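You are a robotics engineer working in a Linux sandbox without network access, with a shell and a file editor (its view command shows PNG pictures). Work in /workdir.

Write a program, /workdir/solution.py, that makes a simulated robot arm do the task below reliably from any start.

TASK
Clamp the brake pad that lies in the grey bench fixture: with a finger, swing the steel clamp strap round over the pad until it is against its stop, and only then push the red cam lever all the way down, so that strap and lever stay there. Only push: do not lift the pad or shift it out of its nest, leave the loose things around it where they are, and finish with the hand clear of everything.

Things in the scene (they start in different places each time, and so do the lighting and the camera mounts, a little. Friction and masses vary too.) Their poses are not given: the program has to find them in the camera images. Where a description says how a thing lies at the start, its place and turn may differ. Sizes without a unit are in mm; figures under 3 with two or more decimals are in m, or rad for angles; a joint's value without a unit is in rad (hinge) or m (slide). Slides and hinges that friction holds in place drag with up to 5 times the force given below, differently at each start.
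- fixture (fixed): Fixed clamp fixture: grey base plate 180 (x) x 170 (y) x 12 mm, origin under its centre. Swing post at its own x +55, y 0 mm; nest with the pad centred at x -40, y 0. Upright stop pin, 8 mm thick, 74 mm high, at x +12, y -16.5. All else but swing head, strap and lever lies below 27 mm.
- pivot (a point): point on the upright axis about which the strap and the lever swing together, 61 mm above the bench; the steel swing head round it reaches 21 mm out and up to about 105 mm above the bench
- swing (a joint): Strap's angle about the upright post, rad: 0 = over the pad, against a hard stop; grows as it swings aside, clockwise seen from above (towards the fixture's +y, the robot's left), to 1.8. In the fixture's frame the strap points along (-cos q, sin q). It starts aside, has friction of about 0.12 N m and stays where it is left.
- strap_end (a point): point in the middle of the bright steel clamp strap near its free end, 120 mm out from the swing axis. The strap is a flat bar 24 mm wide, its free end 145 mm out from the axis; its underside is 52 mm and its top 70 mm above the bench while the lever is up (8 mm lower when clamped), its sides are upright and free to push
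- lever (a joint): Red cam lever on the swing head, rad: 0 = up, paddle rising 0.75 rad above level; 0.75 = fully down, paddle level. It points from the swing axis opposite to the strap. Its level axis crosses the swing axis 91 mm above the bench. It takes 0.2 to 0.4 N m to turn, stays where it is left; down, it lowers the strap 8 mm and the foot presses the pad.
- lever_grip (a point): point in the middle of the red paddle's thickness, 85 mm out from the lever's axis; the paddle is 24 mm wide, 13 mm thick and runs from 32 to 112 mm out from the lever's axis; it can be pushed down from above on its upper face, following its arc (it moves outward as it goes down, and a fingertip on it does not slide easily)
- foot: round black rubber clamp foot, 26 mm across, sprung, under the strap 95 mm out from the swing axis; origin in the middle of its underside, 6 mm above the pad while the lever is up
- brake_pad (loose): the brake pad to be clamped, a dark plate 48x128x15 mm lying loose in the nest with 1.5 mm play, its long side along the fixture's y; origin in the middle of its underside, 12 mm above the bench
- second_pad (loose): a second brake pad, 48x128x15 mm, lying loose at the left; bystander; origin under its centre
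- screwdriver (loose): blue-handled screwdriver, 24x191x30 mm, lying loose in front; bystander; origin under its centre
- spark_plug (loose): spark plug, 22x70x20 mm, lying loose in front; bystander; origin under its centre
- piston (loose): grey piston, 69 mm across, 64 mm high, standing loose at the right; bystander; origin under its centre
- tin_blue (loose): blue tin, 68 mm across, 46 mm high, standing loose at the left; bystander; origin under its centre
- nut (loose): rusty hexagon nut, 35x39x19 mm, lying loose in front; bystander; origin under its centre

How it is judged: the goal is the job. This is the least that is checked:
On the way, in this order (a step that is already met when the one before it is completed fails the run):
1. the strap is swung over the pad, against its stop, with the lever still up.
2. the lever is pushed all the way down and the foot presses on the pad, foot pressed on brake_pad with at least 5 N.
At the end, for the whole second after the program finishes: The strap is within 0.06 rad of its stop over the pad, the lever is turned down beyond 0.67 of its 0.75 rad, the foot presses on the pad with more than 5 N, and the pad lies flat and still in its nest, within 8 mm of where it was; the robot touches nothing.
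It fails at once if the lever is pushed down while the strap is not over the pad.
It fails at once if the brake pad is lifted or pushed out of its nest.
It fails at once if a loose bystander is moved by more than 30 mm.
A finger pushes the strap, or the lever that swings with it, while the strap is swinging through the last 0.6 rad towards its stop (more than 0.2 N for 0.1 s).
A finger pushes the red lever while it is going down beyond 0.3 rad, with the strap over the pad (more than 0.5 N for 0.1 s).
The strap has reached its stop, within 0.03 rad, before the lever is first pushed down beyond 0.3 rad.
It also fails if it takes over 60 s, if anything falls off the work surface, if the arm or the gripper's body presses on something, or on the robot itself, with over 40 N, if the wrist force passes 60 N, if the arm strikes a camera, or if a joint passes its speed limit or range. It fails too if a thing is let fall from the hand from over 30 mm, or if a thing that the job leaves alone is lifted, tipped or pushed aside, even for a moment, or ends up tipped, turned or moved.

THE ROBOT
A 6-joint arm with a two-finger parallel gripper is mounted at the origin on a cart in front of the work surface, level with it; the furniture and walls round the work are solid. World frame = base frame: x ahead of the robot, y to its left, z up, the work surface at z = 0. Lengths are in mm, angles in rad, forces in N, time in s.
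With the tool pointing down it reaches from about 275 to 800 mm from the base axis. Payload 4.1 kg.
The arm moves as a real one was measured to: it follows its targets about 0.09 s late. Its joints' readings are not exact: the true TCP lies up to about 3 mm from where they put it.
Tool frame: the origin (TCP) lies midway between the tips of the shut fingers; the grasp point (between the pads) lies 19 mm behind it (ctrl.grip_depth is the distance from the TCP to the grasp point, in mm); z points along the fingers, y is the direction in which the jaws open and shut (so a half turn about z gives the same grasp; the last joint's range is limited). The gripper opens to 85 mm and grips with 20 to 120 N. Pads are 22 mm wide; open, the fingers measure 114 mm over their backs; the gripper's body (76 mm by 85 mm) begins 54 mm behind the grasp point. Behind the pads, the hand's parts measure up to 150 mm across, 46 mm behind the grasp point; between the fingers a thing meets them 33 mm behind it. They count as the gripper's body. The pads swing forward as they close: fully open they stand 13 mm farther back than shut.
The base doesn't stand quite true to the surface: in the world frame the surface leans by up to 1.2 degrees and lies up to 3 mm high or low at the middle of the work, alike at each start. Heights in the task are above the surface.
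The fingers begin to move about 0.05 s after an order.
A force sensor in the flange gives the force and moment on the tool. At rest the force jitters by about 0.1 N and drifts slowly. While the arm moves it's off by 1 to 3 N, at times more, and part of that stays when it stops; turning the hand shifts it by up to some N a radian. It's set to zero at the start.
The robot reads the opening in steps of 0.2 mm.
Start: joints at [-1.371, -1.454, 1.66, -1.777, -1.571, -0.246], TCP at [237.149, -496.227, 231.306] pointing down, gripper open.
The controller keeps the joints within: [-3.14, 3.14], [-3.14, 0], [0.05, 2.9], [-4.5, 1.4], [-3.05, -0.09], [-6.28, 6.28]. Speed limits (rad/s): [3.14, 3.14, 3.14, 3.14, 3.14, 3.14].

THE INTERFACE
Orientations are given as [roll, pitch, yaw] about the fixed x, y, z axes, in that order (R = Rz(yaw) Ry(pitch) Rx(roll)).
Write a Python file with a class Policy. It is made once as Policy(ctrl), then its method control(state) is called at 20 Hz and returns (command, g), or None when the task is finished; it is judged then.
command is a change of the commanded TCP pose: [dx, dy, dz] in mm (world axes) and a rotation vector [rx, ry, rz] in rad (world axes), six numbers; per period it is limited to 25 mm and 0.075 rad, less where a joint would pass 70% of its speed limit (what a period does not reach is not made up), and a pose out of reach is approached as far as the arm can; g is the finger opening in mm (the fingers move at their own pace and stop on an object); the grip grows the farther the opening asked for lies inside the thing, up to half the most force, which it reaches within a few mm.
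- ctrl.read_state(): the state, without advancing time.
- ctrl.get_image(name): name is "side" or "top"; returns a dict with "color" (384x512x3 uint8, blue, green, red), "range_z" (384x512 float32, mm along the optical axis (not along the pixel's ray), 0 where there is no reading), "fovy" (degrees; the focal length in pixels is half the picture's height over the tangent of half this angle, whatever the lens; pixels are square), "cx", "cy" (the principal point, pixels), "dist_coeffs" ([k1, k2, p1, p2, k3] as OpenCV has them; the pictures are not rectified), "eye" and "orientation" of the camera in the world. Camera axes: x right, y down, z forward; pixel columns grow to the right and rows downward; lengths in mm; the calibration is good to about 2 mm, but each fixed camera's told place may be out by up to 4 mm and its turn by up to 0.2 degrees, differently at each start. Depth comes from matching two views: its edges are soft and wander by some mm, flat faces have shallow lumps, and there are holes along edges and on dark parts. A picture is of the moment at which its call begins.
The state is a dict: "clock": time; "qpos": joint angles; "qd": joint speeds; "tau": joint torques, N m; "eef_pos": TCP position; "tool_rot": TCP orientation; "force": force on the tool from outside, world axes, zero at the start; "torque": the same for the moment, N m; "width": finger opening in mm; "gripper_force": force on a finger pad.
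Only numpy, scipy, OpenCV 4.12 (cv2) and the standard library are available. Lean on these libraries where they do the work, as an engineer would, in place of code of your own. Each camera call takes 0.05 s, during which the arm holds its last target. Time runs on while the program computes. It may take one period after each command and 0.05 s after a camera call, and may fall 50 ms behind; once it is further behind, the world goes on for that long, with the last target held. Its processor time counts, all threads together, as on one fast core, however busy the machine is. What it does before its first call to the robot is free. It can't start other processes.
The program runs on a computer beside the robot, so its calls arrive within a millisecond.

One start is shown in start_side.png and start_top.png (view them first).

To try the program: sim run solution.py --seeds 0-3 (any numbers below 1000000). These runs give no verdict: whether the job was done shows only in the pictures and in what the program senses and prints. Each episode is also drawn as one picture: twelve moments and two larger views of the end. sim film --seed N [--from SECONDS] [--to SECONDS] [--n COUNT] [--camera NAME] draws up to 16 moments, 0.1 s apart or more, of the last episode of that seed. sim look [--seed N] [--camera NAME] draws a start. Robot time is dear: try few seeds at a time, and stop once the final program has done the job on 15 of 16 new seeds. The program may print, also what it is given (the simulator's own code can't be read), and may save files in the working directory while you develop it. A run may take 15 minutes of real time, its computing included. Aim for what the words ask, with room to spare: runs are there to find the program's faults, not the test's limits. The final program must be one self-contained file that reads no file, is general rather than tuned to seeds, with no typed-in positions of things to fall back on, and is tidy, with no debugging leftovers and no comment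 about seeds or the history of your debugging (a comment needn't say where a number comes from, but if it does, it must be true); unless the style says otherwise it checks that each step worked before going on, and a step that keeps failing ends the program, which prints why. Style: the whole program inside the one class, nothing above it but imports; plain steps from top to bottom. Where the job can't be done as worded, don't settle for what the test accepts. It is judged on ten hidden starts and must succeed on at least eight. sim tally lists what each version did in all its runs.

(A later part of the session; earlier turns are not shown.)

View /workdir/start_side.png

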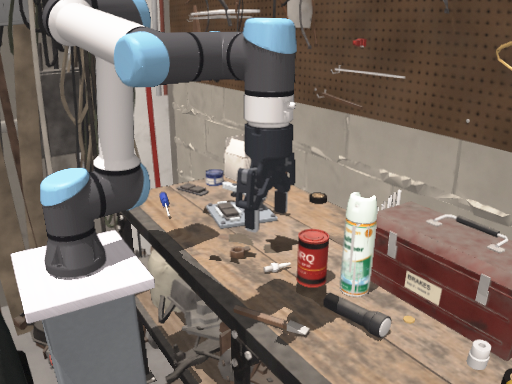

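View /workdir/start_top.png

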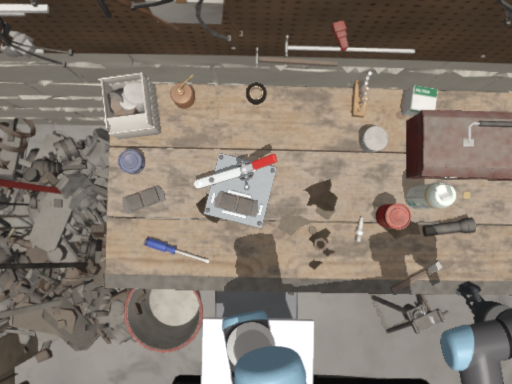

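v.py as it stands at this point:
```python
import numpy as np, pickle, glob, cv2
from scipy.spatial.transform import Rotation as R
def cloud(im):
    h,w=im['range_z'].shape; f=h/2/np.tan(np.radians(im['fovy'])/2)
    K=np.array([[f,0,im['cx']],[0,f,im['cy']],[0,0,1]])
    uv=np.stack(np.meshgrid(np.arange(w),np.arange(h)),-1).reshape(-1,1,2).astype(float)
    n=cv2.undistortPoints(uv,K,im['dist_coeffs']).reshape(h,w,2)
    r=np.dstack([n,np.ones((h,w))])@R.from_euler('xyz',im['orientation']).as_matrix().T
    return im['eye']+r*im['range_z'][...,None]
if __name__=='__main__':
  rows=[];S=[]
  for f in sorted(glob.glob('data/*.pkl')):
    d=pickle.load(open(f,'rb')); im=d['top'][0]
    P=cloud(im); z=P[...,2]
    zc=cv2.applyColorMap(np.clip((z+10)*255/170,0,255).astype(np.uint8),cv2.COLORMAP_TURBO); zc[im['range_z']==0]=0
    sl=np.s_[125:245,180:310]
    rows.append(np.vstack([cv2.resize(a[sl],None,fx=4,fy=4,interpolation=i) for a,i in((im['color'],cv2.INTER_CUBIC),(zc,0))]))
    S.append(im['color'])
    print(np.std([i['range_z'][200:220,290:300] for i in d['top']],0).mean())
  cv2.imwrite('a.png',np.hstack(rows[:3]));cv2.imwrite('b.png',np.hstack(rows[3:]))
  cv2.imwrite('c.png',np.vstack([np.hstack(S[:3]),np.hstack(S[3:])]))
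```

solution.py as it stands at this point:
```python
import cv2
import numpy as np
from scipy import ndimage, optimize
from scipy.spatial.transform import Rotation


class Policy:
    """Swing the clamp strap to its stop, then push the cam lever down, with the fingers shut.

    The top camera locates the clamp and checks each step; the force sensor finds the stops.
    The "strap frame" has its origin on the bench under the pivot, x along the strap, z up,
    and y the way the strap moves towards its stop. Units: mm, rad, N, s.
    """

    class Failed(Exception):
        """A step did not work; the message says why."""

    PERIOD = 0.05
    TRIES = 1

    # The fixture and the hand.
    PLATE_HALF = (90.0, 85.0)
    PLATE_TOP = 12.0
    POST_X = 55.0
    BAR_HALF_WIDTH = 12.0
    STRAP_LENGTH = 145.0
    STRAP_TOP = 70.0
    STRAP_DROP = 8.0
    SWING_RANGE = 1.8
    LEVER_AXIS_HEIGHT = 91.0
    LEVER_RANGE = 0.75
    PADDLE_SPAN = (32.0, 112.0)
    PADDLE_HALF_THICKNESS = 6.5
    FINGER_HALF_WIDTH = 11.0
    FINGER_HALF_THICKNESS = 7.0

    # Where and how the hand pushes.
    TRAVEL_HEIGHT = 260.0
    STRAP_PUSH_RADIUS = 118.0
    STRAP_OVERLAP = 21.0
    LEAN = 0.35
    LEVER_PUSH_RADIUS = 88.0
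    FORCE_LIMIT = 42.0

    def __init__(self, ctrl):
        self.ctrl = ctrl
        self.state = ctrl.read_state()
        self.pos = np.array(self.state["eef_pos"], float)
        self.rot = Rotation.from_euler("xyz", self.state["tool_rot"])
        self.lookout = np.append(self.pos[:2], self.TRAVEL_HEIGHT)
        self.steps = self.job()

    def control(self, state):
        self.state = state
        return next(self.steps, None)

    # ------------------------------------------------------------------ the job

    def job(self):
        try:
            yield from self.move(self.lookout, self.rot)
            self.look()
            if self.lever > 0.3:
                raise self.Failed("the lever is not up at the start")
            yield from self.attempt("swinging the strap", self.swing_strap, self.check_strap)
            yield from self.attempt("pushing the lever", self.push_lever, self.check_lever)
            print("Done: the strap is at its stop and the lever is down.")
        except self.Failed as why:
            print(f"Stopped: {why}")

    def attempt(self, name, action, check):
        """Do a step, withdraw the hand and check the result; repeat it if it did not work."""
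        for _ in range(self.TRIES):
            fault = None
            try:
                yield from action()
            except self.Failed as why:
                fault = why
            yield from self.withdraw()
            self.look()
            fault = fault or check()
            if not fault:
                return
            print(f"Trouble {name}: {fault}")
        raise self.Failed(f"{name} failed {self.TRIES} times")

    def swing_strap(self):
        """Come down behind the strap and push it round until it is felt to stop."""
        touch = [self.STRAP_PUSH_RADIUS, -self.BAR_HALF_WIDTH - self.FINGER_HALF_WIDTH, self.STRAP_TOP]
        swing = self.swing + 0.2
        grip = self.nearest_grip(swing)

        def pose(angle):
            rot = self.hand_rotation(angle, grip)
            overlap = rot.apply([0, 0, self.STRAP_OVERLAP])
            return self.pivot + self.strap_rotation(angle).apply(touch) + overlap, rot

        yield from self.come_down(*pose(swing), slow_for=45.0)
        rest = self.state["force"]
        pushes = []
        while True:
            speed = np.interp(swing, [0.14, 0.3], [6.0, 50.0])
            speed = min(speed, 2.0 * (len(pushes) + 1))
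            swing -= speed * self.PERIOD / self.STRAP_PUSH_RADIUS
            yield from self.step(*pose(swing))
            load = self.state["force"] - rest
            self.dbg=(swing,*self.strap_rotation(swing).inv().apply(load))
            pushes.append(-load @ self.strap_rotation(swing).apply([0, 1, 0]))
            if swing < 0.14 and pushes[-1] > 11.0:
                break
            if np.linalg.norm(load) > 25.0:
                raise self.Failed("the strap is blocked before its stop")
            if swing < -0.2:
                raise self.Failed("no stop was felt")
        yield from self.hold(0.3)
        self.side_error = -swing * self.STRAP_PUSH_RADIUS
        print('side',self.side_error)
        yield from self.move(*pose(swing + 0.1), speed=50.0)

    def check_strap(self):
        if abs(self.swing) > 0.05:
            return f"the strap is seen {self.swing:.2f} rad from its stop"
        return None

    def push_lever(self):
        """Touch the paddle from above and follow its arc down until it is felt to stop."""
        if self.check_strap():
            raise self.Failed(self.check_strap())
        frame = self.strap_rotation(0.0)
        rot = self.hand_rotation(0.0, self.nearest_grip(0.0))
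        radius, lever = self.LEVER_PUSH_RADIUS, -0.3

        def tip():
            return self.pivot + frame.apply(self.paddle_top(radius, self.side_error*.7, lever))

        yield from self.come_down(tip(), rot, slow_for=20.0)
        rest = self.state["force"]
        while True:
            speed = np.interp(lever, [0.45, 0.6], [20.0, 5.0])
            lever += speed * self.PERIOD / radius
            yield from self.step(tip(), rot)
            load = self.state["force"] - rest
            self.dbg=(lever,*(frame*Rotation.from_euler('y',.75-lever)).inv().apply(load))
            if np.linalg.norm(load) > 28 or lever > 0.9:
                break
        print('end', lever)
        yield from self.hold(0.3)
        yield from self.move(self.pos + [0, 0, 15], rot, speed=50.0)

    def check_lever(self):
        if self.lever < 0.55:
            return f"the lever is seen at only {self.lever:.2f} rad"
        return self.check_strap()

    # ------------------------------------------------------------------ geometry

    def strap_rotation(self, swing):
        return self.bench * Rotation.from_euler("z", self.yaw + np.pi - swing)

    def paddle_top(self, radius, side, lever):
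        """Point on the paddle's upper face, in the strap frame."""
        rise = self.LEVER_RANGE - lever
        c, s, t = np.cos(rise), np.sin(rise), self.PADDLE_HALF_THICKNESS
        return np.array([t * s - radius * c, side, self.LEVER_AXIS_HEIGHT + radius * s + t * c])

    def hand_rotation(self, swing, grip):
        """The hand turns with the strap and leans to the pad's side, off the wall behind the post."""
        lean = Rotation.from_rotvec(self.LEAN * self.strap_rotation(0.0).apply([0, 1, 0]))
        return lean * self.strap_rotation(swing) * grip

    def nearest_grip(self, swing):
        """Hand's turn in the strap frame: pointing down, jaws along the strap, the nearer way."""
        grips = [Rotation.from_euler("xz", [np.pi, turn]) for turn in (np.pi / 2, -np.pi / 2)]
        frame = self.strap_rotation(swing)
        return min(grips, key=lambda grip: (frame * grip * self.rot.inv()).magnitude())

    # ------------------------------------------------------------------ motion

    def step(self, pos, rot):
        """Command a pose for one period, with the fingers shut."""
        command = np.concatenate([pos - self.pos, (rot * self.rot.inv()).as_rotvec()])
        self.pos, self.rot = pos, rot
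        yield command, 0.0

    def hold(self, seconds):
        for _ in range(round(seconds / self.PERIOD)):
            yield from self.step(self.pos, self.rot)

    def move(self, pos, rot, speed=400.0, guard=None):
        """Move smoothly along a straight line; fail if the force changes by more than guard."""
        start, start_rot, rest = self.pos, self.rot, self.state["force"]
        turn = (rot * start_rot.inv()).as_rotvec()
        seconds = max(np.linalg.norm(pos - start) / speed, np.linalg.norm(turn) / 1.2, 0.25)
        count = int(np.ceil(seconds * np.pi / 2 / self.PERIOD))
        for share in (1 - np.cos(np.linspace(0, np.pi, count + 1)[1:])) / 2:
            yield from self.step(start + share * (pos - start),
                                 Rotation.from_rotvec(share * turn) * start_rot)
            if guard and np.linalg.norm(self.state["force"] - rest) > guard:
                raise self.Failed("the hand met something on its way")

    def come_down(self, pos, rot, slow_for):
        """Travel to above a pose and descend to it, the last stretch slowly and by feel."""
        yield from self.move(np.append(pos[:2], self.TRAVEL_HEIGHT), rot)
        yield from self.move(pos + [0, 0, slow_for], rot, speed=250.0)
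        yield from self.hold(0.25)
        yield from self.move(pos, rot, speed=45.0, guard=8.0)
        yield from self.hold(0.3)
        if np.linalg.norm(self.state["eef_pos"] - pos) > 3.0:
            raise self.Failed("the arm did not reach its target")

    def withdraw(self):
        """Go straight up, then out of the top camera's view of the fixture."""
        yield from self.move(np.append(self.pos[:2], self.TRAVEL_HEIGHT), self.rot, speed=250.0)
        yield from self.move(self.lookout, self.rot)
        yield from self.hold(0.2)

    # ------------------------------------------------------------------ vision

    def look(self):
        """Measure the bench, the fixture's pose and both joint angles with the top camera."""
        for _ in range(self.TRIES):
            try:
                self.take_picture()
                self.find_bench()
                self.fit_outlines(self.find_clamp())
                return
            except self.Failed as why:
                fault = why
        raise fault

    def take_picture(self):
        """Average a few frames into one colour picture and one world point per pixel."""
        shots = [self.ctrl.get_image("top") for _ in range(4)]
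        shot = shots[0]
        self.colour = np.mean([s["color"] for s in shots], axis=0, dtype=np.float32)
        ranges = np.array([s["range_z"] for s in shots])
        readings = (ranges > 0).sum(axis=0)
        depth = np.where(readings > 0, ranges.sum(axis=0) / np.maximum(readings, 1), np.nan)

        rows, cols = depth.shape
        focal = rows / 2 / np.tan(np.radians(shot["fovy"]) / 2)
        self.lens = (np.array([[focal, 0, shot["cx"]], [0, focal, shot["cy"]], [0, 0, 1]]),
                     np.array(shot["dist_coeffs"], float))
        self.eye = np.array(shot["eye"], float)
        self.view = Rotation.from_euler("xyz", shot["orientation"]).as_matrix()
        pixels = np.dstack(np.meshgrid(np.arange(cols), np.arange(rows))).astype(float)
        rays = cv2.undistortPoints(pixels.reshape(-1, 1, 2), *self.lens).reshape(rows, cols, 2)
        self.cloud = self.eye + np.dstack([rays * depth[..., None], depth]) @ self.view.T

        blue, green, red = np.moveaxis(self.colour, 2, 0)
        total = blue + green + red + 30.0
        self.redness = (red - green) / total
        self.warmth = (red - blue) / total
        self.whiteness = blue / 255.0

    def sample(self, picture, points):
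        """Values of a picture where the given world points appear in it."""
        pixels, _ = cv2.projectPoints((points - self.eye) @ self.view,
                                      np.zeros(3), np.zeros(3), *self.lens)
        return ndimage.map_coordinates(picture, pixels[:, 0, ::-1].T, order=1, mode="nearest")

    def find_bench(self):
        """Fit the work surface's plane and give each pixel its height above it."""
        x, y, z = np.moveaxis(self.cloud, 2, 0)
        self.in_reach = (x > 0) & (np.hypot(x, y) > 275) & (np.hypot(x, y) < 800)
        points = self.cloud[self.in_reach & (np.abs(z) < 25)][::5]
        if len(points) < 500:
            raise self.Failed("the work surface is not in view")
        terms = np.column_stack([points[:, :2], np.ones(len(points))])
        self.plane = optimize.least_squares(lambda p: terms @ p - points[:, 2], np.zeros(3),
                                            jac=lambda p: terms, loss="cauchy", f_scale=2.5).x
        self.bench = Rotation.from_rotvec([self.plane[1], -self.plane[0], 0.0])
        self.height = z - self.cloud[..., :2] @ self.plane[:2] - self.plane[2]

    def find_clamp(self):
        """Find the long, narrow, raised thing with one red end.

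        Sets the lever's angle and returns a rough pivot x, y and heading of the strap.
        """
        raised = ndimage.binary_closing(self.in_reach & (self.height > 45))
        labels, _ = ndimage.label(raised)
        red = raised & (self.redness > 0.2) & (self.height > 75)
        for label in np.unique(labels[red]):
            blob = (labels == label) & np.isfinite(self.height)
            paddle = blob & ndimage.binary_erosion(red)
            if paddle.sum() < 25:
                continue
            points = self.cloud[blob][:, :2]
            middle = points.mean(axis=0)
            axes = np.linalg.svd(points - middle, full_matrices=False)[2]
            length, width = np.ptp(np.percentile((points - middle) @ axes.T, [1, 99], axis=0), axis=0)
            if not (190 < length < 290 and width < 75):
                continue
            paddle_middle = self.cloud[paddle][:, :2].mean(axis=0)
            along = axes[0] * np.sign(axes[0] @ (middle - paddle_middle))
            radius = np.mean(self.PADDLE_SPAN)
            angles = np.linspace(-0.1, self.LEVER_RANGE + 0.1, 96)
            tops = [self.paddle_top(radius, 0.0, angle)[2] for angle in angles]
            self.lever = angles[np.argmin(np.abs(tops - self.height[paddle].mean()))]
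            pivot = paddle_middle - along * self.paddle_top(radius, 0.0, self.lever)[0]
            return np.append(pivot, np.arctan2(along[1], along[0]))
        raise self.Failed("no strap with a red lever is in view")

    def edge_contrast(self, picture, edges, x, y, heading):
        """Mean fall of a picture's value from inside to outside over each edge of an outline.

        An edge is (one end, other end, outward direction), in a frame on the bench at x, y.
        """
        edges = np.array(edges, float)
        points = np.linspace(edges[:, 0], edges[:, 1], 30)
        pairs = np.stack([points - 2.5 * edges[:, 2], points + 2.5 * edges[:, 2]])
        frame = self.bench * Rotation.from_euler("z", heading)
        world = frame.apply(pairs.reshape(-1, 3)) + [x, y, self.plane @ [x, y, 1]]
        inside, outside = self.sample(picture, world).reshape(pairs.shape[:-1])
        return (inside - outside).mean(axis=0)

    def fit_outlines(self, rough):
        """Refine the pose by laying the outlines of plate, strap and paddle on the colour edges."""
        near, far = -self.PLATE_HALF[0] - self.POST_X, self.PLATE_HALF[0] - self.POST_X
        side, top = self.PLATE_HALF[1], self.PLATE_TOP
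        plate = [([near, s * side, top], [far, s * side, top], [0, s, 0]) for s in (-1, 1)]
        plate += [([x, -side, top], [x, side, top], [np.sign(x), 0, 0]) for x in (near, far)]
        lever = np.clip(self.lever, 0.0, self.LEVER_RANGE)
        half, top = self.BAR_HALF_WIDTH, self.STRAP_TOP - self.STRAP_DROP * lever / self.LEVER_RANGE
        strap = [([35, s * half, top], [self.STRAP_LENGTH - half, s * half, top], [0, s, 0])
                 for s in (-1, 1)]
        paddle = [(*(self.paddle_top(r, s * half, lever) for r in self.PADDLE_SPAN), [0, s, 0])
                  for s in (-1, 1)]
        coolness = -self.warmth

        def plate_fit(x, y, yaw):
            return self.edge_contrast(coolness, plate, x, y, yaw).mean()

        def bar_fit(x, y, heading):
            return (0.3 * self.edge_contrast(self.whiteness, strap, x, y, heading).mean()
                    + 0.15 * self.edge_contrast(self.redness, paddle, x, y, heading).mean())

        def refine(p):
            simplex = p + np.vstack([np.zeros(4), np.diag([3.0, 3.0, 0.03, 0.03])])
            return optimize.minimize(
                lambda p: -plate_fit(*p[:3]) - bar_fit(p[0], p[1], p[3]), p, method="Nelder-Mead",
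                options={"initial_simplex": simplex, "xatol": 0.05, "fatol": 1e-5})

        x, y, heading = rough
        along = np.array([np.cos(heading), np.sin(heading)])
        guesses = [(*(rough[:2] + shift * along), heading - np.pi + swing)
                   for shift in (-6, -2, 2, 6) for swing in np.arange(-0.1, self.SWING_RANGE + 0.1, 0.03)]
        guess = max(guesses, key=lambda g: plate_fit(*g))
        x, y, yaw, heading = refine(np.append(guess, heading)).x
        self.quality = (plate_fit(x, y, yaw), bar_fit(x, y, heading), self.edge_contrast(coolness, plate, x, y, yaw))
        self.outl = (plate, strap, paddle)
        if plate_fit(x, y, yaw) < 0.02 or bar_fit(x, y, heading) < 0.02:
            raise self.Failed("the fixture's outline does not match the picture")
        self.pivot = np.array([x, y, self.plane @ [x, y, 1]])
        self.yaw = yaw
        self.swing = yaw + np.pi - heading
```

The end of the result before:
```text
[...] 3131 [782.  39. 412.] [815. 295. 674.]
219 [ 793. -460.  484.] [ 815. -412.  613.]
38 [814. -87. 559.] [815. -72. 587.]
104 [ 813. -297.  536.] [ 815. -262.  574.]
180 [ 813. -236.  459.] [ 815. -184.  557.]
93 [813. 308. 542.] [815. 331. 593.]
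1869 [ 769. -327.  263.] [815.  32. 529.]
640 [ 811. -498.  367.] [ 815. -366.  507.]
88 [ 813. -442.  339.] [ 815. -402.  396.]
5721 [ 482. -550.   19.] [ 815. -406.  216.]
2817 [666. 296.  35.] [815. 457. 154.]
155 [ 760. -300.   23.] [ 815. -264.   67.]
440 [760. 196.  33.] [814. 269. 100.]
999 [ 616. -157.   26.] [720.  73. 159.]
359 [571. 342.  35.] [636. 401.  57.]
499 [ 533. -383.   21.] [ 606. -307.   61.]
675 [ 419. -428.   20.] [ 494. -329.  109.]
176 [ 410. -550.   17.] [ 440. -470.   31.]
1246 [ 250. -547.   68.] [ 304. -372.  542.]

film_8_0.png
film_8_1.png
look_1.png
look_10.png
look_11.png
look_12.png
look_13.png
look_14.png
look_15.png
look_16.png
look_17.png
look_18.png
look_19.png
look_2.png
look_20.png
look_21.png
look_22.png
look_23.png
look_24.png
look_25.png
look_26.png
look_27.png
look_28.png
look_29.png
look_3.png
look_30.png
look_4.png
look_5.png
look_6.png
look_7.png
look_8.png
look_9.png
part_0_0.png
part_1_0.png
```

```bash
cd /workdir; python3 -c "
import cv2,numpy as np
T=[]
for i in range(1,31):
    a=cv2.resize(cv2.imread(f'pics/look_{i}.png'),(768,576),interpolation=cv2.INTER_AREA)[90:390,220:540].copy(); cv2.putText(a,str(i+9),(5,290),0,.7,(0,255,255),2); T.append(a)
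cv2.imwrite('a.png',np.vstack([np.hstack(T[i:i+6]) for i in range(0,30,6)]))"
```

View /workdir/a.png

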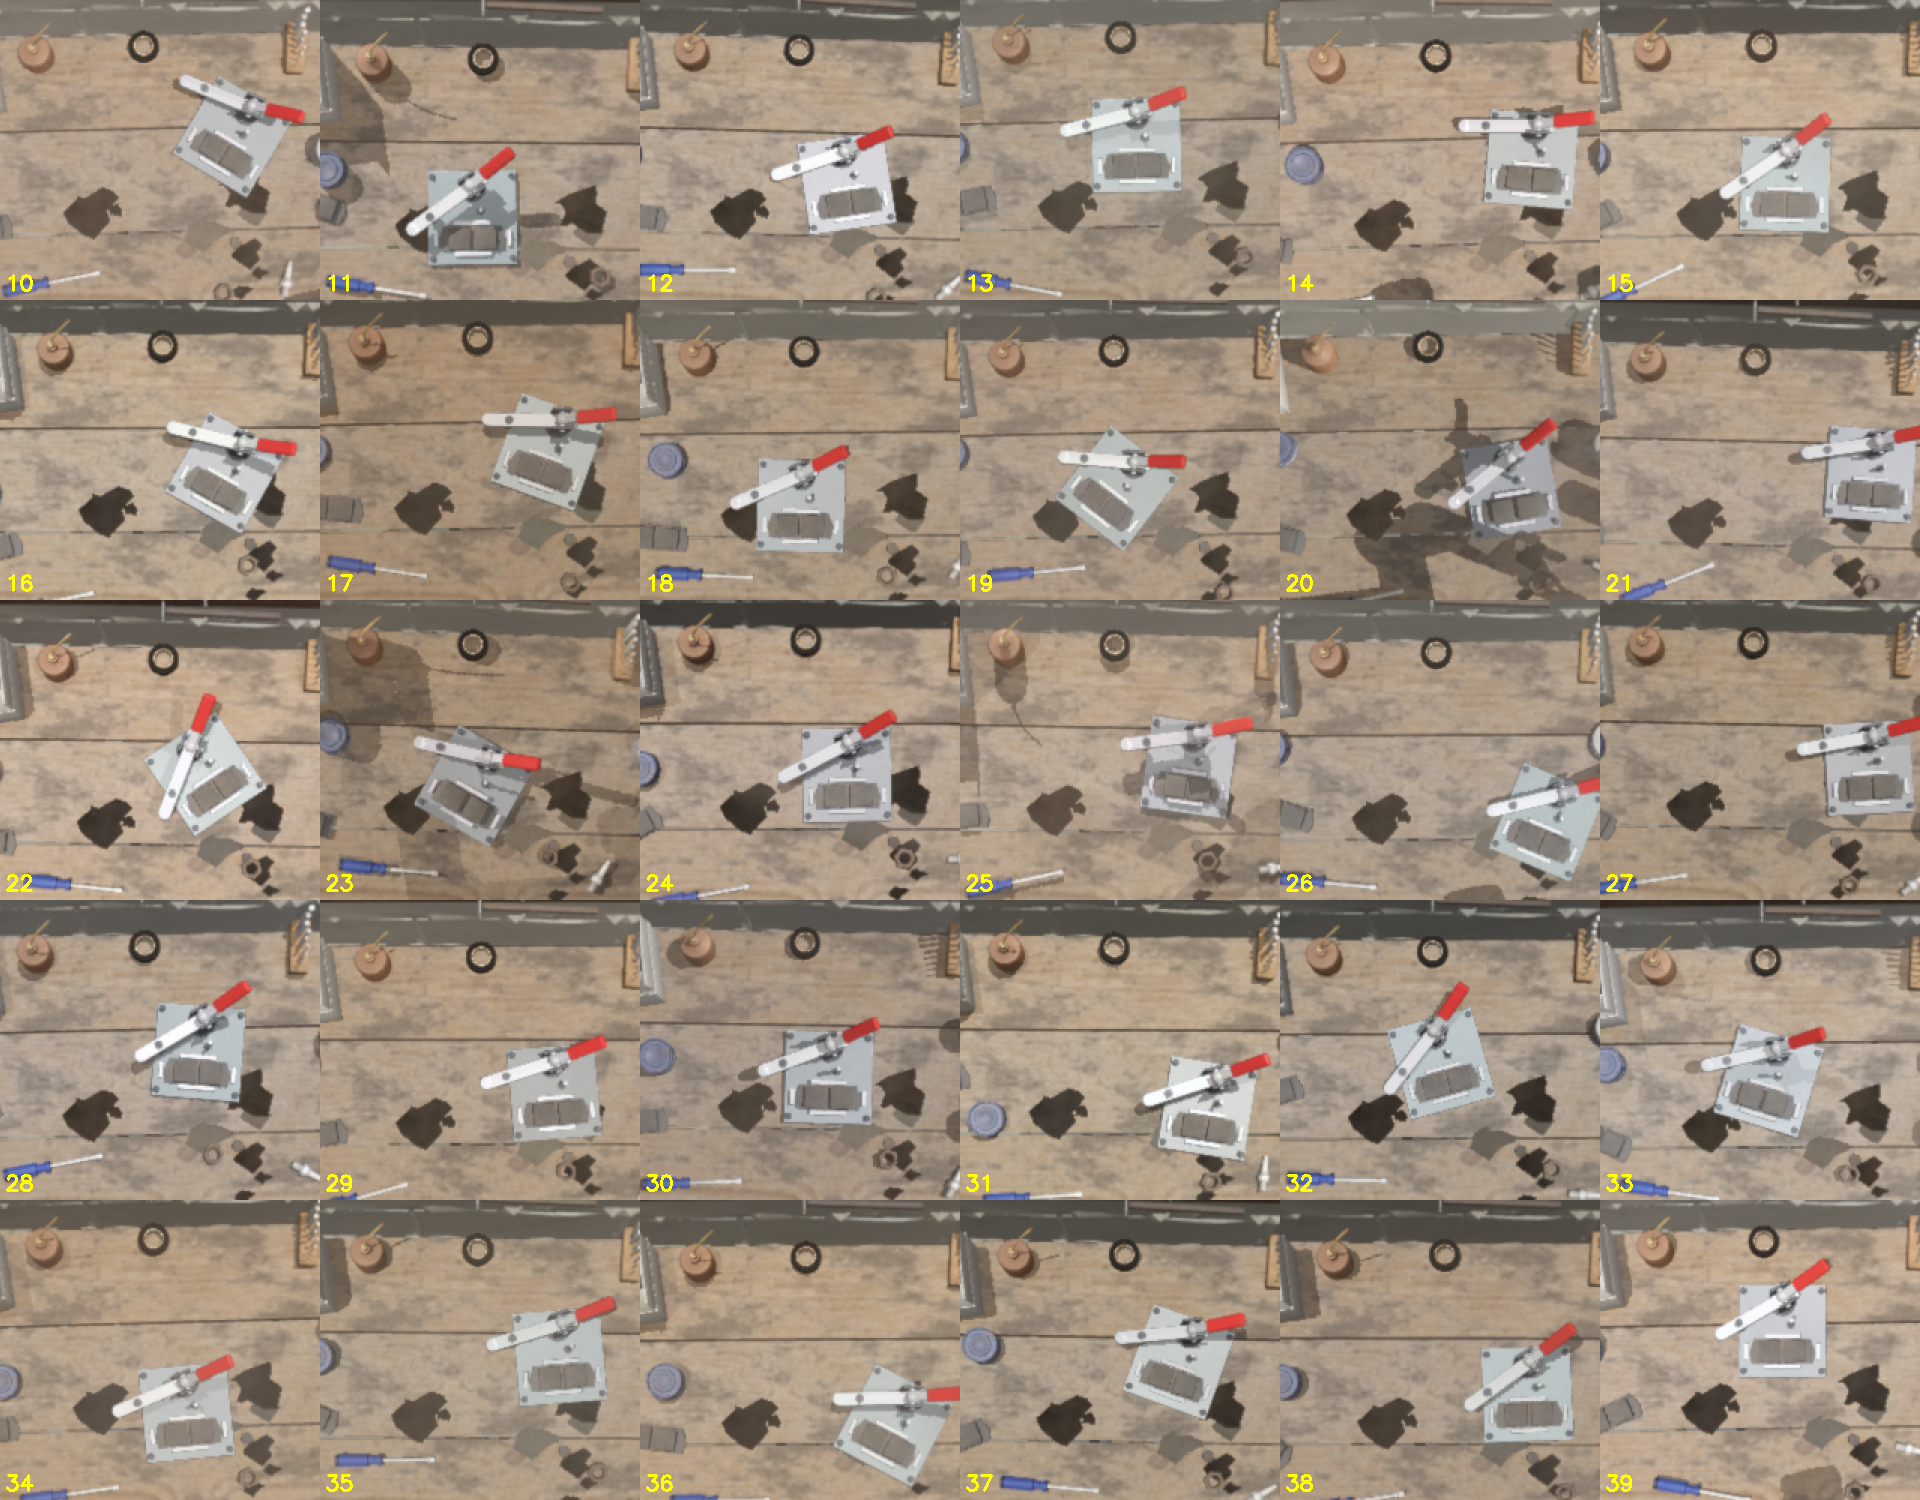

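```bash
cd /workdir; cat > solution.py <<'E'
import cv2
import numpy as np
from scipy import ndimage, optimize
from scipy.spatial.transform import Rotation


class Policy:
    """Swing the clamp strap to its stop, then push the cam lever down, with the fingers shut.

    The top camera locates the clamp and checks each step; the force sensor finds the stops.
    The "strap frame" has its origin on the bench under the pivot, x along the strap, z up,
    and y the way the strap moves towards its stop. A lever's "rise" is its angle above level.
    Units: mm, rad, N, s.
    """

    class Failed(Exception):
        """A step did not work; the message says why."""

    PERIOD = 0.05
    TRIES = 3

    # Sizes of the fixture and the fingers.
    PLATE_HALF = (90.0, 85.0)
    PLATE_TOP = 12.0
    POST_X = 55.0
    BAR_HALF_WIDTH = 12.0
    STRAP_SIDES = (35.0, 133.0)
    STRAP_TOP = 70.0
    STRAP_DROP = 8.0
    SWING_RANGE = 1.8
    LEVER_AXIS_HEIGHT = 91.0
    LEVER_RANGE = 0.75
    PADDLE_SPAN = (32.0, 112.0)
    PADDLE_HALF_THICKNESS = 6.5
    FINGER_HALF_WIDTH = 11.0

    # Where and how the hand pushes.
    TRAVEL_HEIGHT = 270.0
    LEAN = 0.35
    STRAP_PUSH_RADIUS = 118.0
    STRAP_OVERLAP = 21.0
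    LEVER_PUSH_RADIUS = 85.0
    START_GAP = 24.0
    PUSH_SPEED = 40.0
    CREEP_SPEED = 7.0
    STOP_ZONE = 18.0
    STOP_FORCE_RISE = 9.0
    BLOCKED_FORCE = 32.0

    def __init__(self, ctrl):
        self.ctrl = ctrl
        self.state = ctrl.read_state()
        self.pos = np.array(self.state["eef_pos"], float)
        self.rot = Rotation.from_euler("xyz", self.state["tool_rot"])
        self.lookout = np.append(self.pos[:2], self.TRAVEL_HEIGHT)
        self.side_error = 0.0
        self.steps = self.job()

    def control(self, state):
        self.state = state
        return next(self.steps, None)

    # ------------------------------------------------------------------ the job

    def job(self):
        try:
            yield from self.move(self.lookout, self.rot)
            self.look()
            yield from self.attempt("swinging the strap", self.swing_strap, self.strap_fault)
            yield from self.attempt("pushing the lever", self.push_lever, self.clamp_fault)
            print("Done: the strap is at its stop and the lever is down.")
        except self.Failed as why:
            print(f"Stopped: {why}")

    def attempt(self, name, action, check):
        """Do a step, withdraw the hand and check the result; repeat it if it did not work."""
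        for _ in range(self.TRIES):
            fault = None
            try:
                yield from action()
            except self.Failed as why:
                fault = why
            yield from self.withdraw()
            self.look()
            fault = fault or check()
            if not fault:
                return
            print(f"Trouble {name}: {fault}")
        raise self.Failed(f"{name} failed {self.TRIES} times")

    def swing_strap(self):
        """Push the strap's side with the edge of the fingers, turning the hand with it."""
        if self.rise < 0.3:
            raise self.Failed("the lever is not up")
        radius = self.STRAP_PUSH_RADIUS
        touch = [radius, -self.BAR_HALF_WIDTH - self.FINGER_HALF_WIDTH, self.STRAP_TOP]
        grip = self.nearest_grip(self.swing)

        def pose(swing):
            rot = self.hand_rotation(swing, grip)
            overlap = rot.apply([0, 0, self.STRAP_OVERLAP])
            return self.pivot + self.strap_frame(swing).apply(touch) + overlap, rot

        stopped_at = yield from self.push_to_stop(pose, self.swing, radius)
        # Where the stop was felt shows how far sideways the camera and the arm disagree.
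        self.side_error = self.strap_frame(0.0).inv().apply(stopped_at - pose(0.0)[0])[1]

    def push_lever(self):
        """Push the paddle's upper face with the fingertips, following its arc."""
        if self.strap_fault():
            raise self.Failed(self.strap_fault())
        radius = self.LEVER_PUSH_RADIUS
        rot = self.hand_rotation(0.0, self.nearest_grip(0.0))

        def pose(rise):
            touch = self.paddle_top(radius, self.side_error, rise)
            return self.pivot + self.strap_frame(0.0).apply(touch), rot

        yield from self.push_to_stop(pose, self.LEVER_RANGE, radius)

    def strap_fault(self):
        if abs(self.swing) > 0.025:
            return f"the strap is seen {self.swing:.3f} rad from its stop"
        return None

    def clamp_fault(self):
        if self.rise > 0.12:
            return f"the lever is seen {self.rise:.2f} rad above level"
        return self.strap_fault()

    # ------------------------------------------------------------------ geometry

    def strap_frame(self, swing):
        return self.bench * Rotation.from_euler("z", self.yaw + np.pi - swing)

    def paddle_top(self, radius, side, rise):
        """Point on the paddle's upper face, in the strap frame."""
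        c, s, t = np.cos(rise), np.sin(rise), self.PADDLE_HALF_THICKNESS
        return np.array([t * s - radius * c, side, self.LEVER_AXIS_HEIGHT + radius * s + t * c])

    def nearest_grip(self, swing):
        """Hand's turn in the strap frame: pointing down, jaws along the strap, the nearer way."""
        grips = [Rotation.from_euler("xz", [np.pi, turn]) for turn in (np.pi / 2, -np.pi / 2)]
        frame = self.strap_frame(swing)
        return min(grips, key=lambda grip: (frame * grip * self.rot.inv()).magnitude())

    def hand_rotation(self, swing, grip):
        """The hand leans to the pad's side, which keeps the wrist off the wall behind the post."""
        lean = Rotation.from_rotvec(self.strap_frame(0.0).apply([0, self.LEAN, 0]))
        return lean * self.strap_frame(swing) * grip

    def back_along_fingers(self, pos, rot, height):
        """The point at a given height on the line of the fingers."""
        axis = rot.apply([0, 0, 1])
        return pos + axis * (height - pos[2]) / axis[2]

    # ------------------------------------------------------------------ motion

    def step(self, pos, rot):
        """Command a pose for one period, with the fingers shut."""
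        command = np.concatenate([pos - self.pos, (rot * self.rot.inv()).as_rotvec()])
        self.pos, self.rot = pos, rot
        yield command, 0.0

    def hold(self, seconds):
        for _ in range(round(seconds / self.PERIOD)):
            yield from self.step(self.pos, self.rot)

    def move(self, pos, rot, speed=420.0, guard=np.inf):
        """Move smoothly along a straight line; fail if the force changes by more than guard."""
        start, start_rot, rest = self.pos, self.rot, self.state["force"]
        turn = (rot * start_rot.inv()).as_rotvec()
        seconds = max(np.linalg.norm(pos - start) / speed, np.linalg.norm(turn) / 1.2, 0.25)
        count = int(np.ceil(seconds * np.pi / 2 / self.PERIOD))
        for share in (1 - np.cos(np.linspace(0, np.pi, count + 1)[1:])) / 2:
            yield from self.step(start + share * (pos - start),
                                 Rotation.from_rotvec(share * turn) * start_rot)
            if np.linalg.norm(self.state["force"] - rest) > guard:
                raise self.Failed("the hand met something on its way")

    def come_down(self, pos, rot):
        """Travel to above a pose and enter it along the fingers, the last stretch by feel."""
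        yield from self.move(self.back_along_fingers(pos, rot, self.TRAVEL_HEIGHT), rot)
        yield from self.move(self.back_along_fingers(pos, rot, pos[2] + 35.0), rot, speed=250.0)
        yield from self.hold(0.25)
        yield from self.move(pos, rot, speed=45.0, guard=8.0)
        yield from self.hold(0.3)
        if np.linalg.norm(self.state["eef_pos"] - pos) > 3.0:
            self.pos = np.array(self.state["eef_pos"], float)
            self.rot = Rotation.from_euler("xyz", self.state["tool_rot"])
            raise self.Failed("the arm did not reach its target")

    def push_to_stop(self, pose, angle, radius):
        """Push a hinged part from an angle to its stop near 0, then ease off it.

        pose(angle) is the hand's pose that touches the part, radius mm from the hinge.
        The force reading wanders as the hand turns, so the stop is told by a sharp rise.
        Returns where the TCP was when the stop was felt.
        """
        to_go = angle * radius + self.START_GAP
        yield from self.come_down(*pose(to_go / radius))
        forces = [self.state["force"]]
        speed, fault = 0.0, "no stop was felt"
        while to_go > -self.STOP_ZONE:
            allowed = np.interp(to_go, [self.STOP_ZONE, 2 * self.STOP_ZONE],
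                                [self.CREEP_SPEED, self.PUSH_SPEED])
            speed = min(speed + 5.0, allowed)
            to_go -= speed * self.PERIOD
            pos, rot = pose(to_go / radius)
            backwards = (self.pos - pos) / np.linalg.norm(self.pos - pos)
            yield from self.step(pos, rot)
            force = self.state["force"]
            recent_rise = max((force - earlier) @ backwards for earlier in forces[-10:])
            forces.append(force)
            if to_go < self.STOP_ZONE and recent_rise > self.STOP_FORCE_RISE:
                fault = None
                break
            if np.linalg.norm(force - forces[0]) > self.BLOCKED_FORCE:
                fault = f"blocked {to_go:.0f} mm before the stop"
                break
        stopped_at = self.state["eef_pos"]
        if not fault:
            yield from self.hold(0.2)
        yield from self.move(*pose((to_go + 12.0) / radius), speed=50.0)
        if fault:
            raise self.Failed(fault)
        return stopped_at

    def withdraw(self):
        """Back out along the fingers, then leave the top camera's view of the fixture."""
        clear = self.back_along_fingers(self.pos, self.rot, self.TRAVEL_HEIGHT)
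        yield from self.move(clear, self.rot, speed=250.0)
        yield from self.move(self.lookout, self.rot)
        yield from self.hold(0.2)

    # ------------------------------------------------------------------ vision

    def look(self):
        """Measure the bench and the clamp's pivot, yaw, swing and rise with the top camera."""
        for _ in range(self.TRIES):
            self.take_picture()
            self.find_bench()
            for rough, rise in self.find_clamps():
                if self.fit_outlines(rough, rise):
                    return
        raise self.Failed("the clamp fixture cannot be found in the top camera's picture")

    def take_picture(self):
        """Average a few frames into colour measures and one world point per pixel."""
        shots = [self.ctrl.get_image("top") for _ in range(4)]
        ranges = np.array([shot["range_z"] for shot in shots])
        readings = (ranges > 0).sum(axis=0)
        nearest = ndimage.distance_transform_edt(readings == 0, return_distances=False,
                                                 return_indices=True)
        depth = (ranges.sum(axis=0) / np.maximum(readings, 1))[tuple(nearest)]

        camera = shots[0]
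        rows, cols = depth.shape
        focal = rows / 2 / np.tan(np.radians(camera["fovy"]) / 2)
        self.lens = (np.array([[focal, 0, camera["cx"]], [0, focal, camera["cy"]], [0, 0, 1]]),
                     np.array(camera["dist_coeffs"], float))
        self.eye = np.array(camera["eye"], float)
        self.view = Rotation.from_euler("xyz", camera["orientation"]).as_matrix()
        pixels = np.dstack(np.meshgrid(np.arange(cols), np.arange(rows))).astype(float)
        rays = cv2.undistortPoints(pixels.reshape(-1, 1, 2), *self.lens).reshape(rows, cols, 2)
        self.cloud = self.eye + np.dstack([rays * depth[..., None], depth]) @ self.view.T

        blue, green, red = np.mean([shot["color"] for shot in shots], axis=0).transpose(2, 0, 1)
        total = blue + green + red + 30.0
        self.redness = (red - green) / total
        self.coolness = (blue - red) / total
        self.whiteness = blue / 255.0

    def find_bench(self):
        """Fit the work surface's plane and give each pixel its height above it."""
        x, y, z = self.cloud.transpose(2, 0, 1)
        self.in_reach = (x > 0) & (np.hypot(x, y) > 275) & (np.hypot(x, y) < 830)
        points = self.cloud[self.in_reach & (np.abs(z) < 25)][::5]
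        if len(points) < 500:
            raise self.Failed("the work surface is not in view")
        terms = np.column_stack([points[:, :2], np.ones(len(points))])
        self.plane = optimize.least_squares(lambda p: terms @ p - points[:, 2], np.zeros(3),
                                            jac=lambda p: terms, loss="cauchy", f_scale=2.5).x
        self.bench = Rotation.from_rotvec([self.plane[1], -self.plane[0], 0.0])
        self.height = z - self.cloud[..., :2] @ self.plane[:2] - self.plane[2]

    def find_clamps(self):
        """Yield rough (pivot x, y, heading) and rise of each red patch with a strap beside it."""
        red = self.in_reach & (self.redness > 0.2) & (self.height > 50)
        labels, count = ndimage.label(ndimage.binary_erosion(red))
        capped_height = np.clip(self.height, 25.0, self.STRAP_TOP)
        rises = np.linspace(-0.2, self.LEVER_RANGE, 96)
        middles = np.array([self.paddle_top(np.mean(self.PADDLE_SPAN), 0.0, r) for r in rises])
        for label in range(1, count + 1):
            patch = labels == label
            if not 30 < patch.sum() < 400:
                continue
            best = np.argmin(np.abs(middles[:, 2] - self.height[patch].mean()))
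            middle, to_pivot = self.cloud[patch].mean(axis=0), -middles[best, 0]
            strap = self.strap_edges(rises[best])

            def ridge(guess):
                return self.edge_contrast(capped_height, strap, *guess, reach=10.0)

            guesses = [(middle[0] + to_pivot * np.cos(h), middle[1] + to_pivot * np.sin(h), h)
                       for h in np.arange(0, 2 * np.pi, 0.025)]
            rough = max(guesses, key=ridge)
            if ridge(rough) > 15.0:
                yield rough, rises[best]

    def fit_outlines(self, rough, rise):
        """Lay the outlines of plate, strap and paddle on the colour edges; True if they fit."""
        plate, strap, paddle = self.plate_edges(), self.strap_edges(rise), self.paddle_edges(rise)

        def plate_fit(x, y, yaw):
            return self.edge_contrast(self.coolness, plate, x, y, yaw)

        def bar_fit(x, y, heading):
            return (0.3 * self.edge_contrast(self.whiteness, strap, x, y, heading)
                    + 0.15 * self.edge_contrast(self.redness, paddle, x, y, heading))

        x, y, heading = rough
        guesses = [(x + shift * np.cos(heading), y + shift * np.sin(heading), heading - np.pi + q)
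                   for shift in (-8, -4, 0, 4, 8) for q in np.arange(-0.1, self.SWING_RANGE + 0.1, 0.03)]
        start = np.append(max(guesses, key=lambda guess: plate_fit(*guess)), heading)
        simplex = start + np.vstack([np.zeros(4), np.diag([3.0, 3.0, 0.03, 0.03])])
        x, y, yaw, heading = optimize.minimize(
            lambda p: -plate_fit(*p[:3]) - bar_fit(p[0], p[1], p[3]), start, method="Nelder-Mead",
            options={"initial_simplex": simplex, "xatol": 0.05, "fatol": 1e-5}).x
        if plate_fit(x, y, yaw) < 0.018 or bar_fit(x, y, heading) < 0.03:
            return False
        self.pivot = np.array([x, y, self.plane @ [x, y, 1]])
        self.yaw, self.swing, self.rise = yaw, yaw + np.pi - heading, rise
        return True

    def plate_edges(self):
        """Edges are (one end, other end, outward direction), measured from under the pivot."""
        near, far = -self.PLATE_HALF[0] - self.POST_X, self.PLATE_HALF[0] - self.POST_X
        side, top = self.PLATE_HALF[1], self.PLATE_TOP
        sides = [([near, s * side, top], [far, s * side, top], [0, s, 0]) for s in (-1, 1)]
        ends = [([x, -side, top], [x, side, top], [np.sign(x), 0, 0]) for x in (near, far)]
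        return np.array(sides + ends, float)

    def strap_edges(self, rise):
        top = np.interp(rise, [0, self.LEVER_RANGE], [self.STRAP_TOP - self.STRAP_DROP, self.STRAP_TOP])
        return np.array([[[r, s * self.BAR_HALF_WIDTH, top] for r in self.STRAP_SIDES] + [[0, s, 0]]
                         for s in (-1, 1)], float)

    def paddle_edges(self, rise):
        return np.array([[self.paddle_top(r, s * self.BAR_HALF_WIDTH, rise) for r in self.PADDLE_SPAN]
                         + [[0, s, 0]] for s in (-1, 1)], float)

    def edge_contrast(self, picture, edges, x, y, heading, reach=2.5):
        """Mean fall of a picture's value from inside to outside across edges placed on the bench."""
        points = np.linspace(edges[:, 0], edges[:, 1], 30)
        pairs = np.stack([points - reach * edges[:, 2], points + reach * edges[:, 2]])
        frame = self.bench * Rotation.from_euler("z", heading)
        world = frame.apply(pairs.reshape(-1, 3)) + [x, y, self.plane @ [x, y, 1]]
        pixels, _ = cv2.projectPoints((world - self.eye) @ self.view,
                                      np.zeros(3), np.zeros(3), *self.lens)
        values = ndimage.map_coordinates(picture, pixels[:, 0, ::-1].T, order=1, mode="nearest")
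        inside, outside = values.reshape(2, -1)
        return np.mean(inside - outside)
E
cat > t.py <<'E'
import pickle,glob,time,sys,numpy as np,cv2
from solution import *
class C:
    def __init__(s,d): s.d=d;s.i=0
    def read_state(s): return s.d['st']
    def get_image(s,n): s.i+=1; return s.d[n][s.i%len(s.d[n])]
np.set_printoptions(precision=2,suppress=True)
for f in sorted(sum((glob.glob(a) for a in sys.argv[1:]),[])):
    d=pickle.load(open(f,'rb')); p=Policy(C(d)); t=time.process_time()
    try: p.look()
    except Exception as e: print(f,'FAIL',repr(e)); continue
    t=time.process_time()-t
    c=list(p.find_clamps()); x,y=p.pivot[:2]; h=p.yaw+np.pi-p.swing
    r=min(c,key=lambda c:np.hypot(c[0][0]-x,c[0][1]-y))[0]
    print(f,'%.2fs'%t,p.pivot,len(c),'rough',np.array(r)-[x,y,h],'yaw %.3f sw %.3f rise %.2f'%(p.yaw,p.swing,p.rise),'ridge %.0f plate %.3f bar %.3f'%(p.edge_contrast(np.clip(p.height,25,70),p.strap_edges(p.rise),*r,reach=10),p.edge_contrast(p.coolness,p.plate_edges(),x,y,p.yaw),.3*p.edge_contrast(p.whiteness,p.strap_edges(p.rise),x,y,h)+.15*p.edge_contrast(p.redness,p.paddle_edges(p.rise),x,y,h)))
E
python3 t.py 'data/*.pkl' 'logs/*.pkl'
cat > wrap.txt <<'E'


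import pickle, os
_P = Policy
class Policy(_P):
    def __init__(s, ctrl):
        s.log=[]; s.tag=os.urandom(3).hex(); s.n=0; s.shots=[]; s.real=ctrl; s.ph=0
        def gi(n):
            im=ctrl.get_image(n); s.shots.append(im); return im
        super().__init__(type('W',(),{'read_state':staticmethod(ctrl.read_state),'get_image':staticmethod(gi)})())
    def look(s):
        try: super().look()
        finally:
            pickle.dump({'st':s.state,'top':s.shots[-4:]},open('/workdir/logs/%s_%d.pkl'%(s.tag,s.n),'wb')); s.n+=1
        print('look t=%.1f'%s.state['clock'],s.pivot.round(1),'yaw %.3f swing %.3f rise %.2f side %.1f'%(s.yaw,s.swing,s.rise,s.side_error))
    def push_to_stop(s,pose,a,r):
        s.ph+=1
        p=yield from super().push_to_stop(pose,a,r)
        print('stop vs model',s.strap_frame(0).inv().apply(p-pose(0)[0]).round(1)); return p
    def control(s,st):
        r=super().control(st)
        s.log.append([st['clock'],*st['eef_pos'],*s.pos,*st['force'],s.ph,*st['qpos']])
        if r is None: np.save('/workdir/logs/%s.npy'%s.tag,np.array(s.log)); print('tag',s.tag)
        return r
E
cat solution.py wrap.txt > dev.py
```

```text
data/0_876.pkl 0.64s [ 551.19 -107.98   -2.67] 2 rough [ 1.31 -0.53 -0.02] yaw -0.460 sw 0.986 rise 0.55 ridge 43 plate 0.056 bar 0.108
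data/1_874.pkl 0.61s [664.76 -64.93  -3.19] 3 rough [-0.41 -3.33 -0.01] yaw 0.046 sw 1.306 rise 0.58 ridge 44 plate 0.052 bar 0.118
data/2_875.pkl 0.61s [634.29 -56.34  -6.88] 2 rough [ 0.52 -3.84  0.02] yaw 0.296 sw 1.305 rise 0.58 ridge 44 plate 0.039 bar 0.109
data/3_877.pkl 0.61s [659.8   57.15  -2.63] 2 rough [-0.92 -1.3   0.  ] yaw 0.146 sw 1.267 rise 0.54 ridge 43 plate 0.063 bar 0.119
data/4_918.pkl 0.63s [652.55 -12.29  -5.71] 3 rough [ 0.49 -3.06 -0.01] yaw 0.067 sw 1.202 rise 0.59 ridge 44 plate 0.061 bar 0.123
data/5_915.pkl 0.68s [646.4  -15.14  -5.11] 2 rough [-1.59 -1.72  0.03] yaw -0.434 sw 1.458 rise 0.58 ridge 43 plate 0.044 bar 0.131
logs/9136e1_0.pkl 0.65s [ 551.16 -108.13   -2.7 ] 2 rough [ 0.09 -0.85  0.  ] yaw -0.461 sw 0.985 rise 0.54 ridge 44 plate 0.056 bar 0.108
logs/9136e1_1.pkl 0.65s [ 551.67 -108.85   -2.59] 2 rough [-1.3  -1.33 -0.  ] yaw -0.462 sw 0.003 rise 0.55 ridge 42 plate 0.060 bar 0.126
logs/9136e1_2.pkl 0.70s [ 550.85 -108.25   -2.68] 2 rough [ 1.2  -1.98 -0.  ] yaw -0.462 sw 0.004 rise -0.10 ridge 35 plate 0.055 bar 0.121
logs/df6f35_0.pkl 0.65s [659.83  57.18  -2.51] 3 rough [-1.14 -0.76  0.  ] yaw 0.147 sw 1.268 rise 0.54 ridge 43 plate 0.063 bar 0.119
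logs/df6f35_1.pkl 0.63s [659.3   56.94  -2.44] 3 rough [ 2.23 -1.76 -0.01] yaw 0.149 sw 0.002 rise 0.61 ridge 41 plate 0.070 bar 0.126
logs/df6f35_2.pkl 0.62s [659.3   56.91  -2.56] 3 rough [ 1.94 -2.45  0.01] yaw 0.149 sw -0.000 rise -0.09 ridge 36 plate 0.069 bar 0.122
```

```bash
cd /workdir; cat > u.py <<'E'
exec(open('t.py').read().split('for f in')[0])
def samp(p,pic,w):
    px,_=cv2.projectPoints((w-p.eye)@p.view,np.zeros(3),np.zeros(3),*p.lens); return ndimage.map_coordinates(pic,px[:,0,::-1].T,order=1)
np.set_printoptions(precision=2,suppress=True,linewidth=200)
for f in sorted(glob.glob('logs/*.pkl')+glob.glob('data/*.pkl')):
    p=Policy(C(pickle.load(open(f,'rb'))));p.look()
    r=0 if p.rise<.3 else .75
    pts=np.array([p.paddle_top(x,0,r) for x in range(40,113,8)])
    print(f,r,(samp(p,p.height,p.pivot+p.strap_frame(p.swing).apply(pts))-pts[:,2]).round(0))
    for c in list(p.find_clamps()):
        ok=p.fit_outlines(*c); print('    ',np.array(c[0]),round(c[1],2),ok)
E
python3 u.py
```

```text
data/0_876.pkl 0.75 [ -7.  -3.  -5.  -6.  -7.  -8.  -7. -10.  -8. -15.]
     [ 552.5  -108.51    1.68] 0.55 True
     [ 475.31 -402.97    4.9 ] -0.17 False
data/1_874.pkl 0.75 [-12.  -4.  -5.  -3.  -5.  -9.  -7. -12. -13. -21.]
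     [664.35 -68.27   1.88] 0.58 True
     [ 705.51 -421.35    6.28] -0.19 False
     [ 478.87 -403.03    4.95] -0.2 False
data/2_875.pkl 0.75 [-14.  -8.  -6.  -6.  -3.  -4.  -5.  -7.  -9. -10.]
     [634.81 -60.19   2.15] 0.58 True
     [ 476.24 -407.91    4.93] -0.2 False
data/3_877.pkl 0.75 [ -8.  -6.  -4.  -5.  -7.  -7.  -7.  -8.  -8. -23.]
     [658.89  55.85   2.02] 0.54 True
     [ 701.89 -415.43    6.25] -0.12 False
data/4_918.pkl 0.75 [ -9.  -4.  -5.  -2.  -7.  -5.  -7.  -7.  -7. -12.]
     [653.04 -15.36   2.  ] 0.59 True
     [ 715.55 -422.42    6.25] -0.12 False
     [ 472.79 -404.1     4.98] -0.2 False
data/5_915.pkl 0.75 [-19. -14. -10. -10. -12. -11. -12. -12. -15. -25.]
     [644.81 -16.86   1.28] 0.58 True
     [ 469.32 -400.4     4.93] -0.19 False
logs/9136e1_0.pkl 0.75 [ -6.  -4.  -3.  -4.  -4.  -6.  -6.  -6. -10. -21.]
     [ 551.25 -108.98    1.7 ] 0.54 True
     [ 477.58 -401.66    4.93] -0.17 False
logs/9136e1_1.pkl 0.75 [ -1.  -1.   0.  -6.  -8.  -9.  -9. -10. -10. -15.]
     [ 550.38 -110.18    2.68] 0.55 True
     [ 475.8  -402.19    4.9 ] -0.16 False
logs/9136e1_2.pkl 0 [  0.   0.  -3.   0.   1.   1.   0.   0.  -8. -78.]
     [ 552.05 -110.23    2.68] -0.1 True
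     [ 476.63 -403.42    4.9 ] -0.19 False
logs/df6f35_0.pkl 0.75 [-12.  -7.  -8.  -7.  -7.  -8.  -9.  -8. -10. -19.]
     [658.69  56.41   2.02] 0.54 True
     [ 701.52 -415.31    6.25] -0.12 False
     [ 475.32 -402.12    4.93] -0.2 False
logs/df6f35_1.pkl 0.75 [ -5.  -2.  -5.  -5.  -7.  -9.  -9. -11. -13. -13.]
     [661.52  55.18   3.28] 0.61 True
     [ 700.82 -415.18    6.25] -0.12 False
     [ 473.84 -402.65    4.9 ] -0.2 False
logs/df6f35_2.pkl 0 [ -2.  -3.  -3.  -1.   1.  -1.  -0.   1.  -3. -51.]
     [661.24  54.46   3.3 ] -0.09 True
     [ 701.81 -415.91    6.25] -0.14 False
     [ 475.31 -401.88    4.93] -0.2 False
```

```bash
cd /workdir; python3 - <<'E'
s=open('solution.py').read()
s=s.replace('''            patch = labels == label
            if not 30 < patch.sum() < 400:
                continue
            best = np.argmin(np.abs(middles[:, 2] - self.height[patch].mean()))
''','''            patch = labels == label
            core = ndimage.binary_erosion(patch)  # depth is blurred near the edges
            if not 15 < core.sum() < 300:
                continue
            best = np.argmin(np.abs(middles[:, 2] - np.median(self.height[core])))
''')
s=s.replace('''            def ridge(guess):
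                return self.edge_contrast(capped_height, strap, *guess, reach=10.0)
''','''            def ridge(guess, edges=strap):
                return self.edge_contrast(capped_height, edges, *guess, reach=10.0)
''').replace("if ridge(rough) > 15.0:","if min(ridge(rough, strap[:1]), ridge(rough, strap[1:])) > 15.0:")
s=s.replace("self.rise > 0.12","self.rise > 0.08")
open('solution.py','w').write(s)
E
python3 t.py 'data/*.pkl' 'logs/*.pkl'; cat solution.py wrap.txt > dev.py; sim run dev.py --seeds 20,22,26,39 || true
```

```text
data/0_876.pkl 0.59s [ 551.06 -108.13   -2.67] 1 rough [ 1.72 -3.06 -0.02] yaw -0.461 sw 0.987 rise 0.61 ridge 43 plate 0.056 bar 0.109
data/1_874.pkl 0.58s [664.23 -65.37  -3.2 ] 1 rough [ 1.7  -7.92  0.  ] yaw 0.043 sw 1.310 rise 0.69 ridge 44 plate 0.054 bar 0.119
data/2_875.pkl 0.52s [634.   -56.6   -6.88] 1 rough [ 3.15 -7.15  0.02] yaw 0.294 sw 1.306 rise 0.67 ridge 44 plate 0.040 bar 0.108
data/3_877.pkl 0.53s [659.04  56.75  -2.64] 1 rough [ 2.26 -5.86  0.01] yaw 0.143 sw 1.273 rise 0.66 ridge 43 plate 0.065 bar 0.121
data/4_918.pkl 0.52s [652.17 -13.05  -5.72] 1 rough [ 3.08 -7.15  0.  ] yaw 0.062 sw 1.204 rise 0.70 ridge 44 plate 0.062 bar 0.124
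data/5_915.pkl 0.63s [645.66 -15.31  -5.11] 1 rough [-2.24 -6.1   0.03] yaw -0.439 sw 1.459 rise 0.68 ridge 43 plate 0.044 bar 0.133
logs/9136e1_0.pkl 0.56s [ 551.02 -108.09   -2.7 ] 1 rough [ 0.58 -3.53  0.01] yaw -0.461 sw 0.986 rise 0.60 ridge 44 plate 0.056 bar 0.109
logs/9136e1_1.pkl 0.57s [ 551.86 -108.59   -2.59] 1 rough [ 3.5 -4.1 -0. ] yaw -0.460 sw 0.003 rise 0.67 ridge 42 plate 0.060 bar 0.128
logs/9136e1_2.pkl 0.56s [ 550.83 -108.08   -2.68] 1 rough [ 1.38 -2.22 -0.  ] yaw -0.461 sw 0.003 rise -0.02 ridge 35 plate 0.055 bar 0.121
logs/df6f35_0.pkl 0.54s [659.02  56.83  -2.51] 1 rough [ 2.09 -5.38  0.01] yaw 0.144 sw 1.274 rise 0.66 ridge 43 plate 0.065 bar 0.121
logs/df6f35_1.pkl 0.56s [659.34  56.92  -2.44] 1 rough [ 6.04 -1.22 -0.01] yaw 0.149 sw 0.003 rise 0.69 ridge 41 plate 0.070 bar 0.125
logs/df6f35_2.pkl 0.59s [659.32  56.86  -2.56] 1 rough [ 2.05 -2.38  0.01] yaw 0.148 sw -0.000 rise -0.03 ridge 36 plate 0.069 bar 0.122
seed 20: ran (31.54 s, 0.34 s of it while the program computed)
  peaks (forces smoothed over 0.04 s; joint_speed as a share of its limit): {'wrist_N': 16.38, 'joint_speed': 0.6}
  printed:
    look t=0.4 [ 5.737e+02 -1.320e+02  3.000e-01] yaw 0.136 swing 1.047 rise 0.61 side 0.0
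    stop vs model [-0.4 -2.4 -0.3]
    look t=16.1 [ 5.739e+02 -1.316e+02  3.000e-01] yaw 0.143 swing -0.009 rise 0.70 side -2.4
    stop vs model [-1.   0.1 -0.9]
    look t=29.9 [ 5.739e+02 -1.317e+02  3.000e-01] yaw 0.143 swing -0.006 rise 0.01 side -2.4
    Done: the strap is at its stop and the lever is down.
    tag e30798
seed 22: ran (32.71 s, 0.36 s of it while the program computed)
  peaks (forces smoothed over 0.04 s; joint_speed as a share of its limit): {'wrist_N': 20.11, 'joint_speed': 0.46}
  printed:
    look t=0.4 [619.4 -35.    1.3] yaw 0.601 swing 0.967 rise 0.67 side 0.0
    stop vs model [ 0.5  1.8 -0.5]
    look t=16.6 [619.5 -35.3   1.3] yaw 0.600 swing 0.000 rise 0.60 side 1.8
    stop vs model [-0.9  0.1 -0.6]
    look t=31.1 [619.5 -35.2   1.4] yaw 0.601 swing -0.001 rise -0.06 side 1.8
    Done: the strap is at its stop and the lever is down.
    tag 889a0f
seed 26: ran (29.92 s, 0.33 s of it while the program computed)
  peaks (forces smoothed over 0.04 s; joint_speed as a share of its limit): {'wrist_N': 23.75, 'joint_speed': 0.31}
  printed:
    look t=0.4 [ 515.3 -211.5   -6.7] yaw -0.398 swing 0.942 rise 0.67 side 0.0
    stop vs model [ 0.7  2.1 -0.2]
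    look t=16.2 [ 515.9 -211.5   -6.6] yaw -0.397 swing -0.004 rise 0.71 side 2.1
    stop vs model [0.3 0.1 4.3]
    look t=28.4 [ 515.2 -211.5   -6.6] yaw -0.399 swing -0.004 rise -0.01 side 2.1
    Done: the strap is at its stop and the lever is down.
    tag 270f18
seed 39: ran (33.47 s, 0.33 s of it while the program computed)
  peaks (forces smoothed over 0.04 s; joint_speed as a share of its limit): {'wrist_N': 21.91, 'joint_speed': 0.62}
  printed:
    look t=0.4 [ 6.796e+02 -1.720e+01  2.000e-01] yaw -0.017 swing 1.051 rise 0.69 side 0.0
    stop vs model [-0.2 -1.9 -0.1]
    look t=17.3 [ 6.804e+02 -1.700e+01  5.000e-01] yaw -0.017 swing 0.004 rise 0.63 side -1.9
    stop vs model [-0.2 -0.1  1. ]
    look t=31.9 [ 6.804e+02 -1.680e+01  3.000e-01] yaw -0.016 swing 0.003 rise -0.03 side -1.9
    Done: the strap is at its stop and the lever is down.
    tag 08002a
seed 20 drawn, picture: /workdir/pics/film_12_20.png
seed 22 drawn, picture: /workdir/pics/film_12_22.png
seed 26 drawn, picture: /workdir/pics/film_12_26.png
seed 39 drawn, picture: /workdir/pics/film_12_39.png
4 run
```

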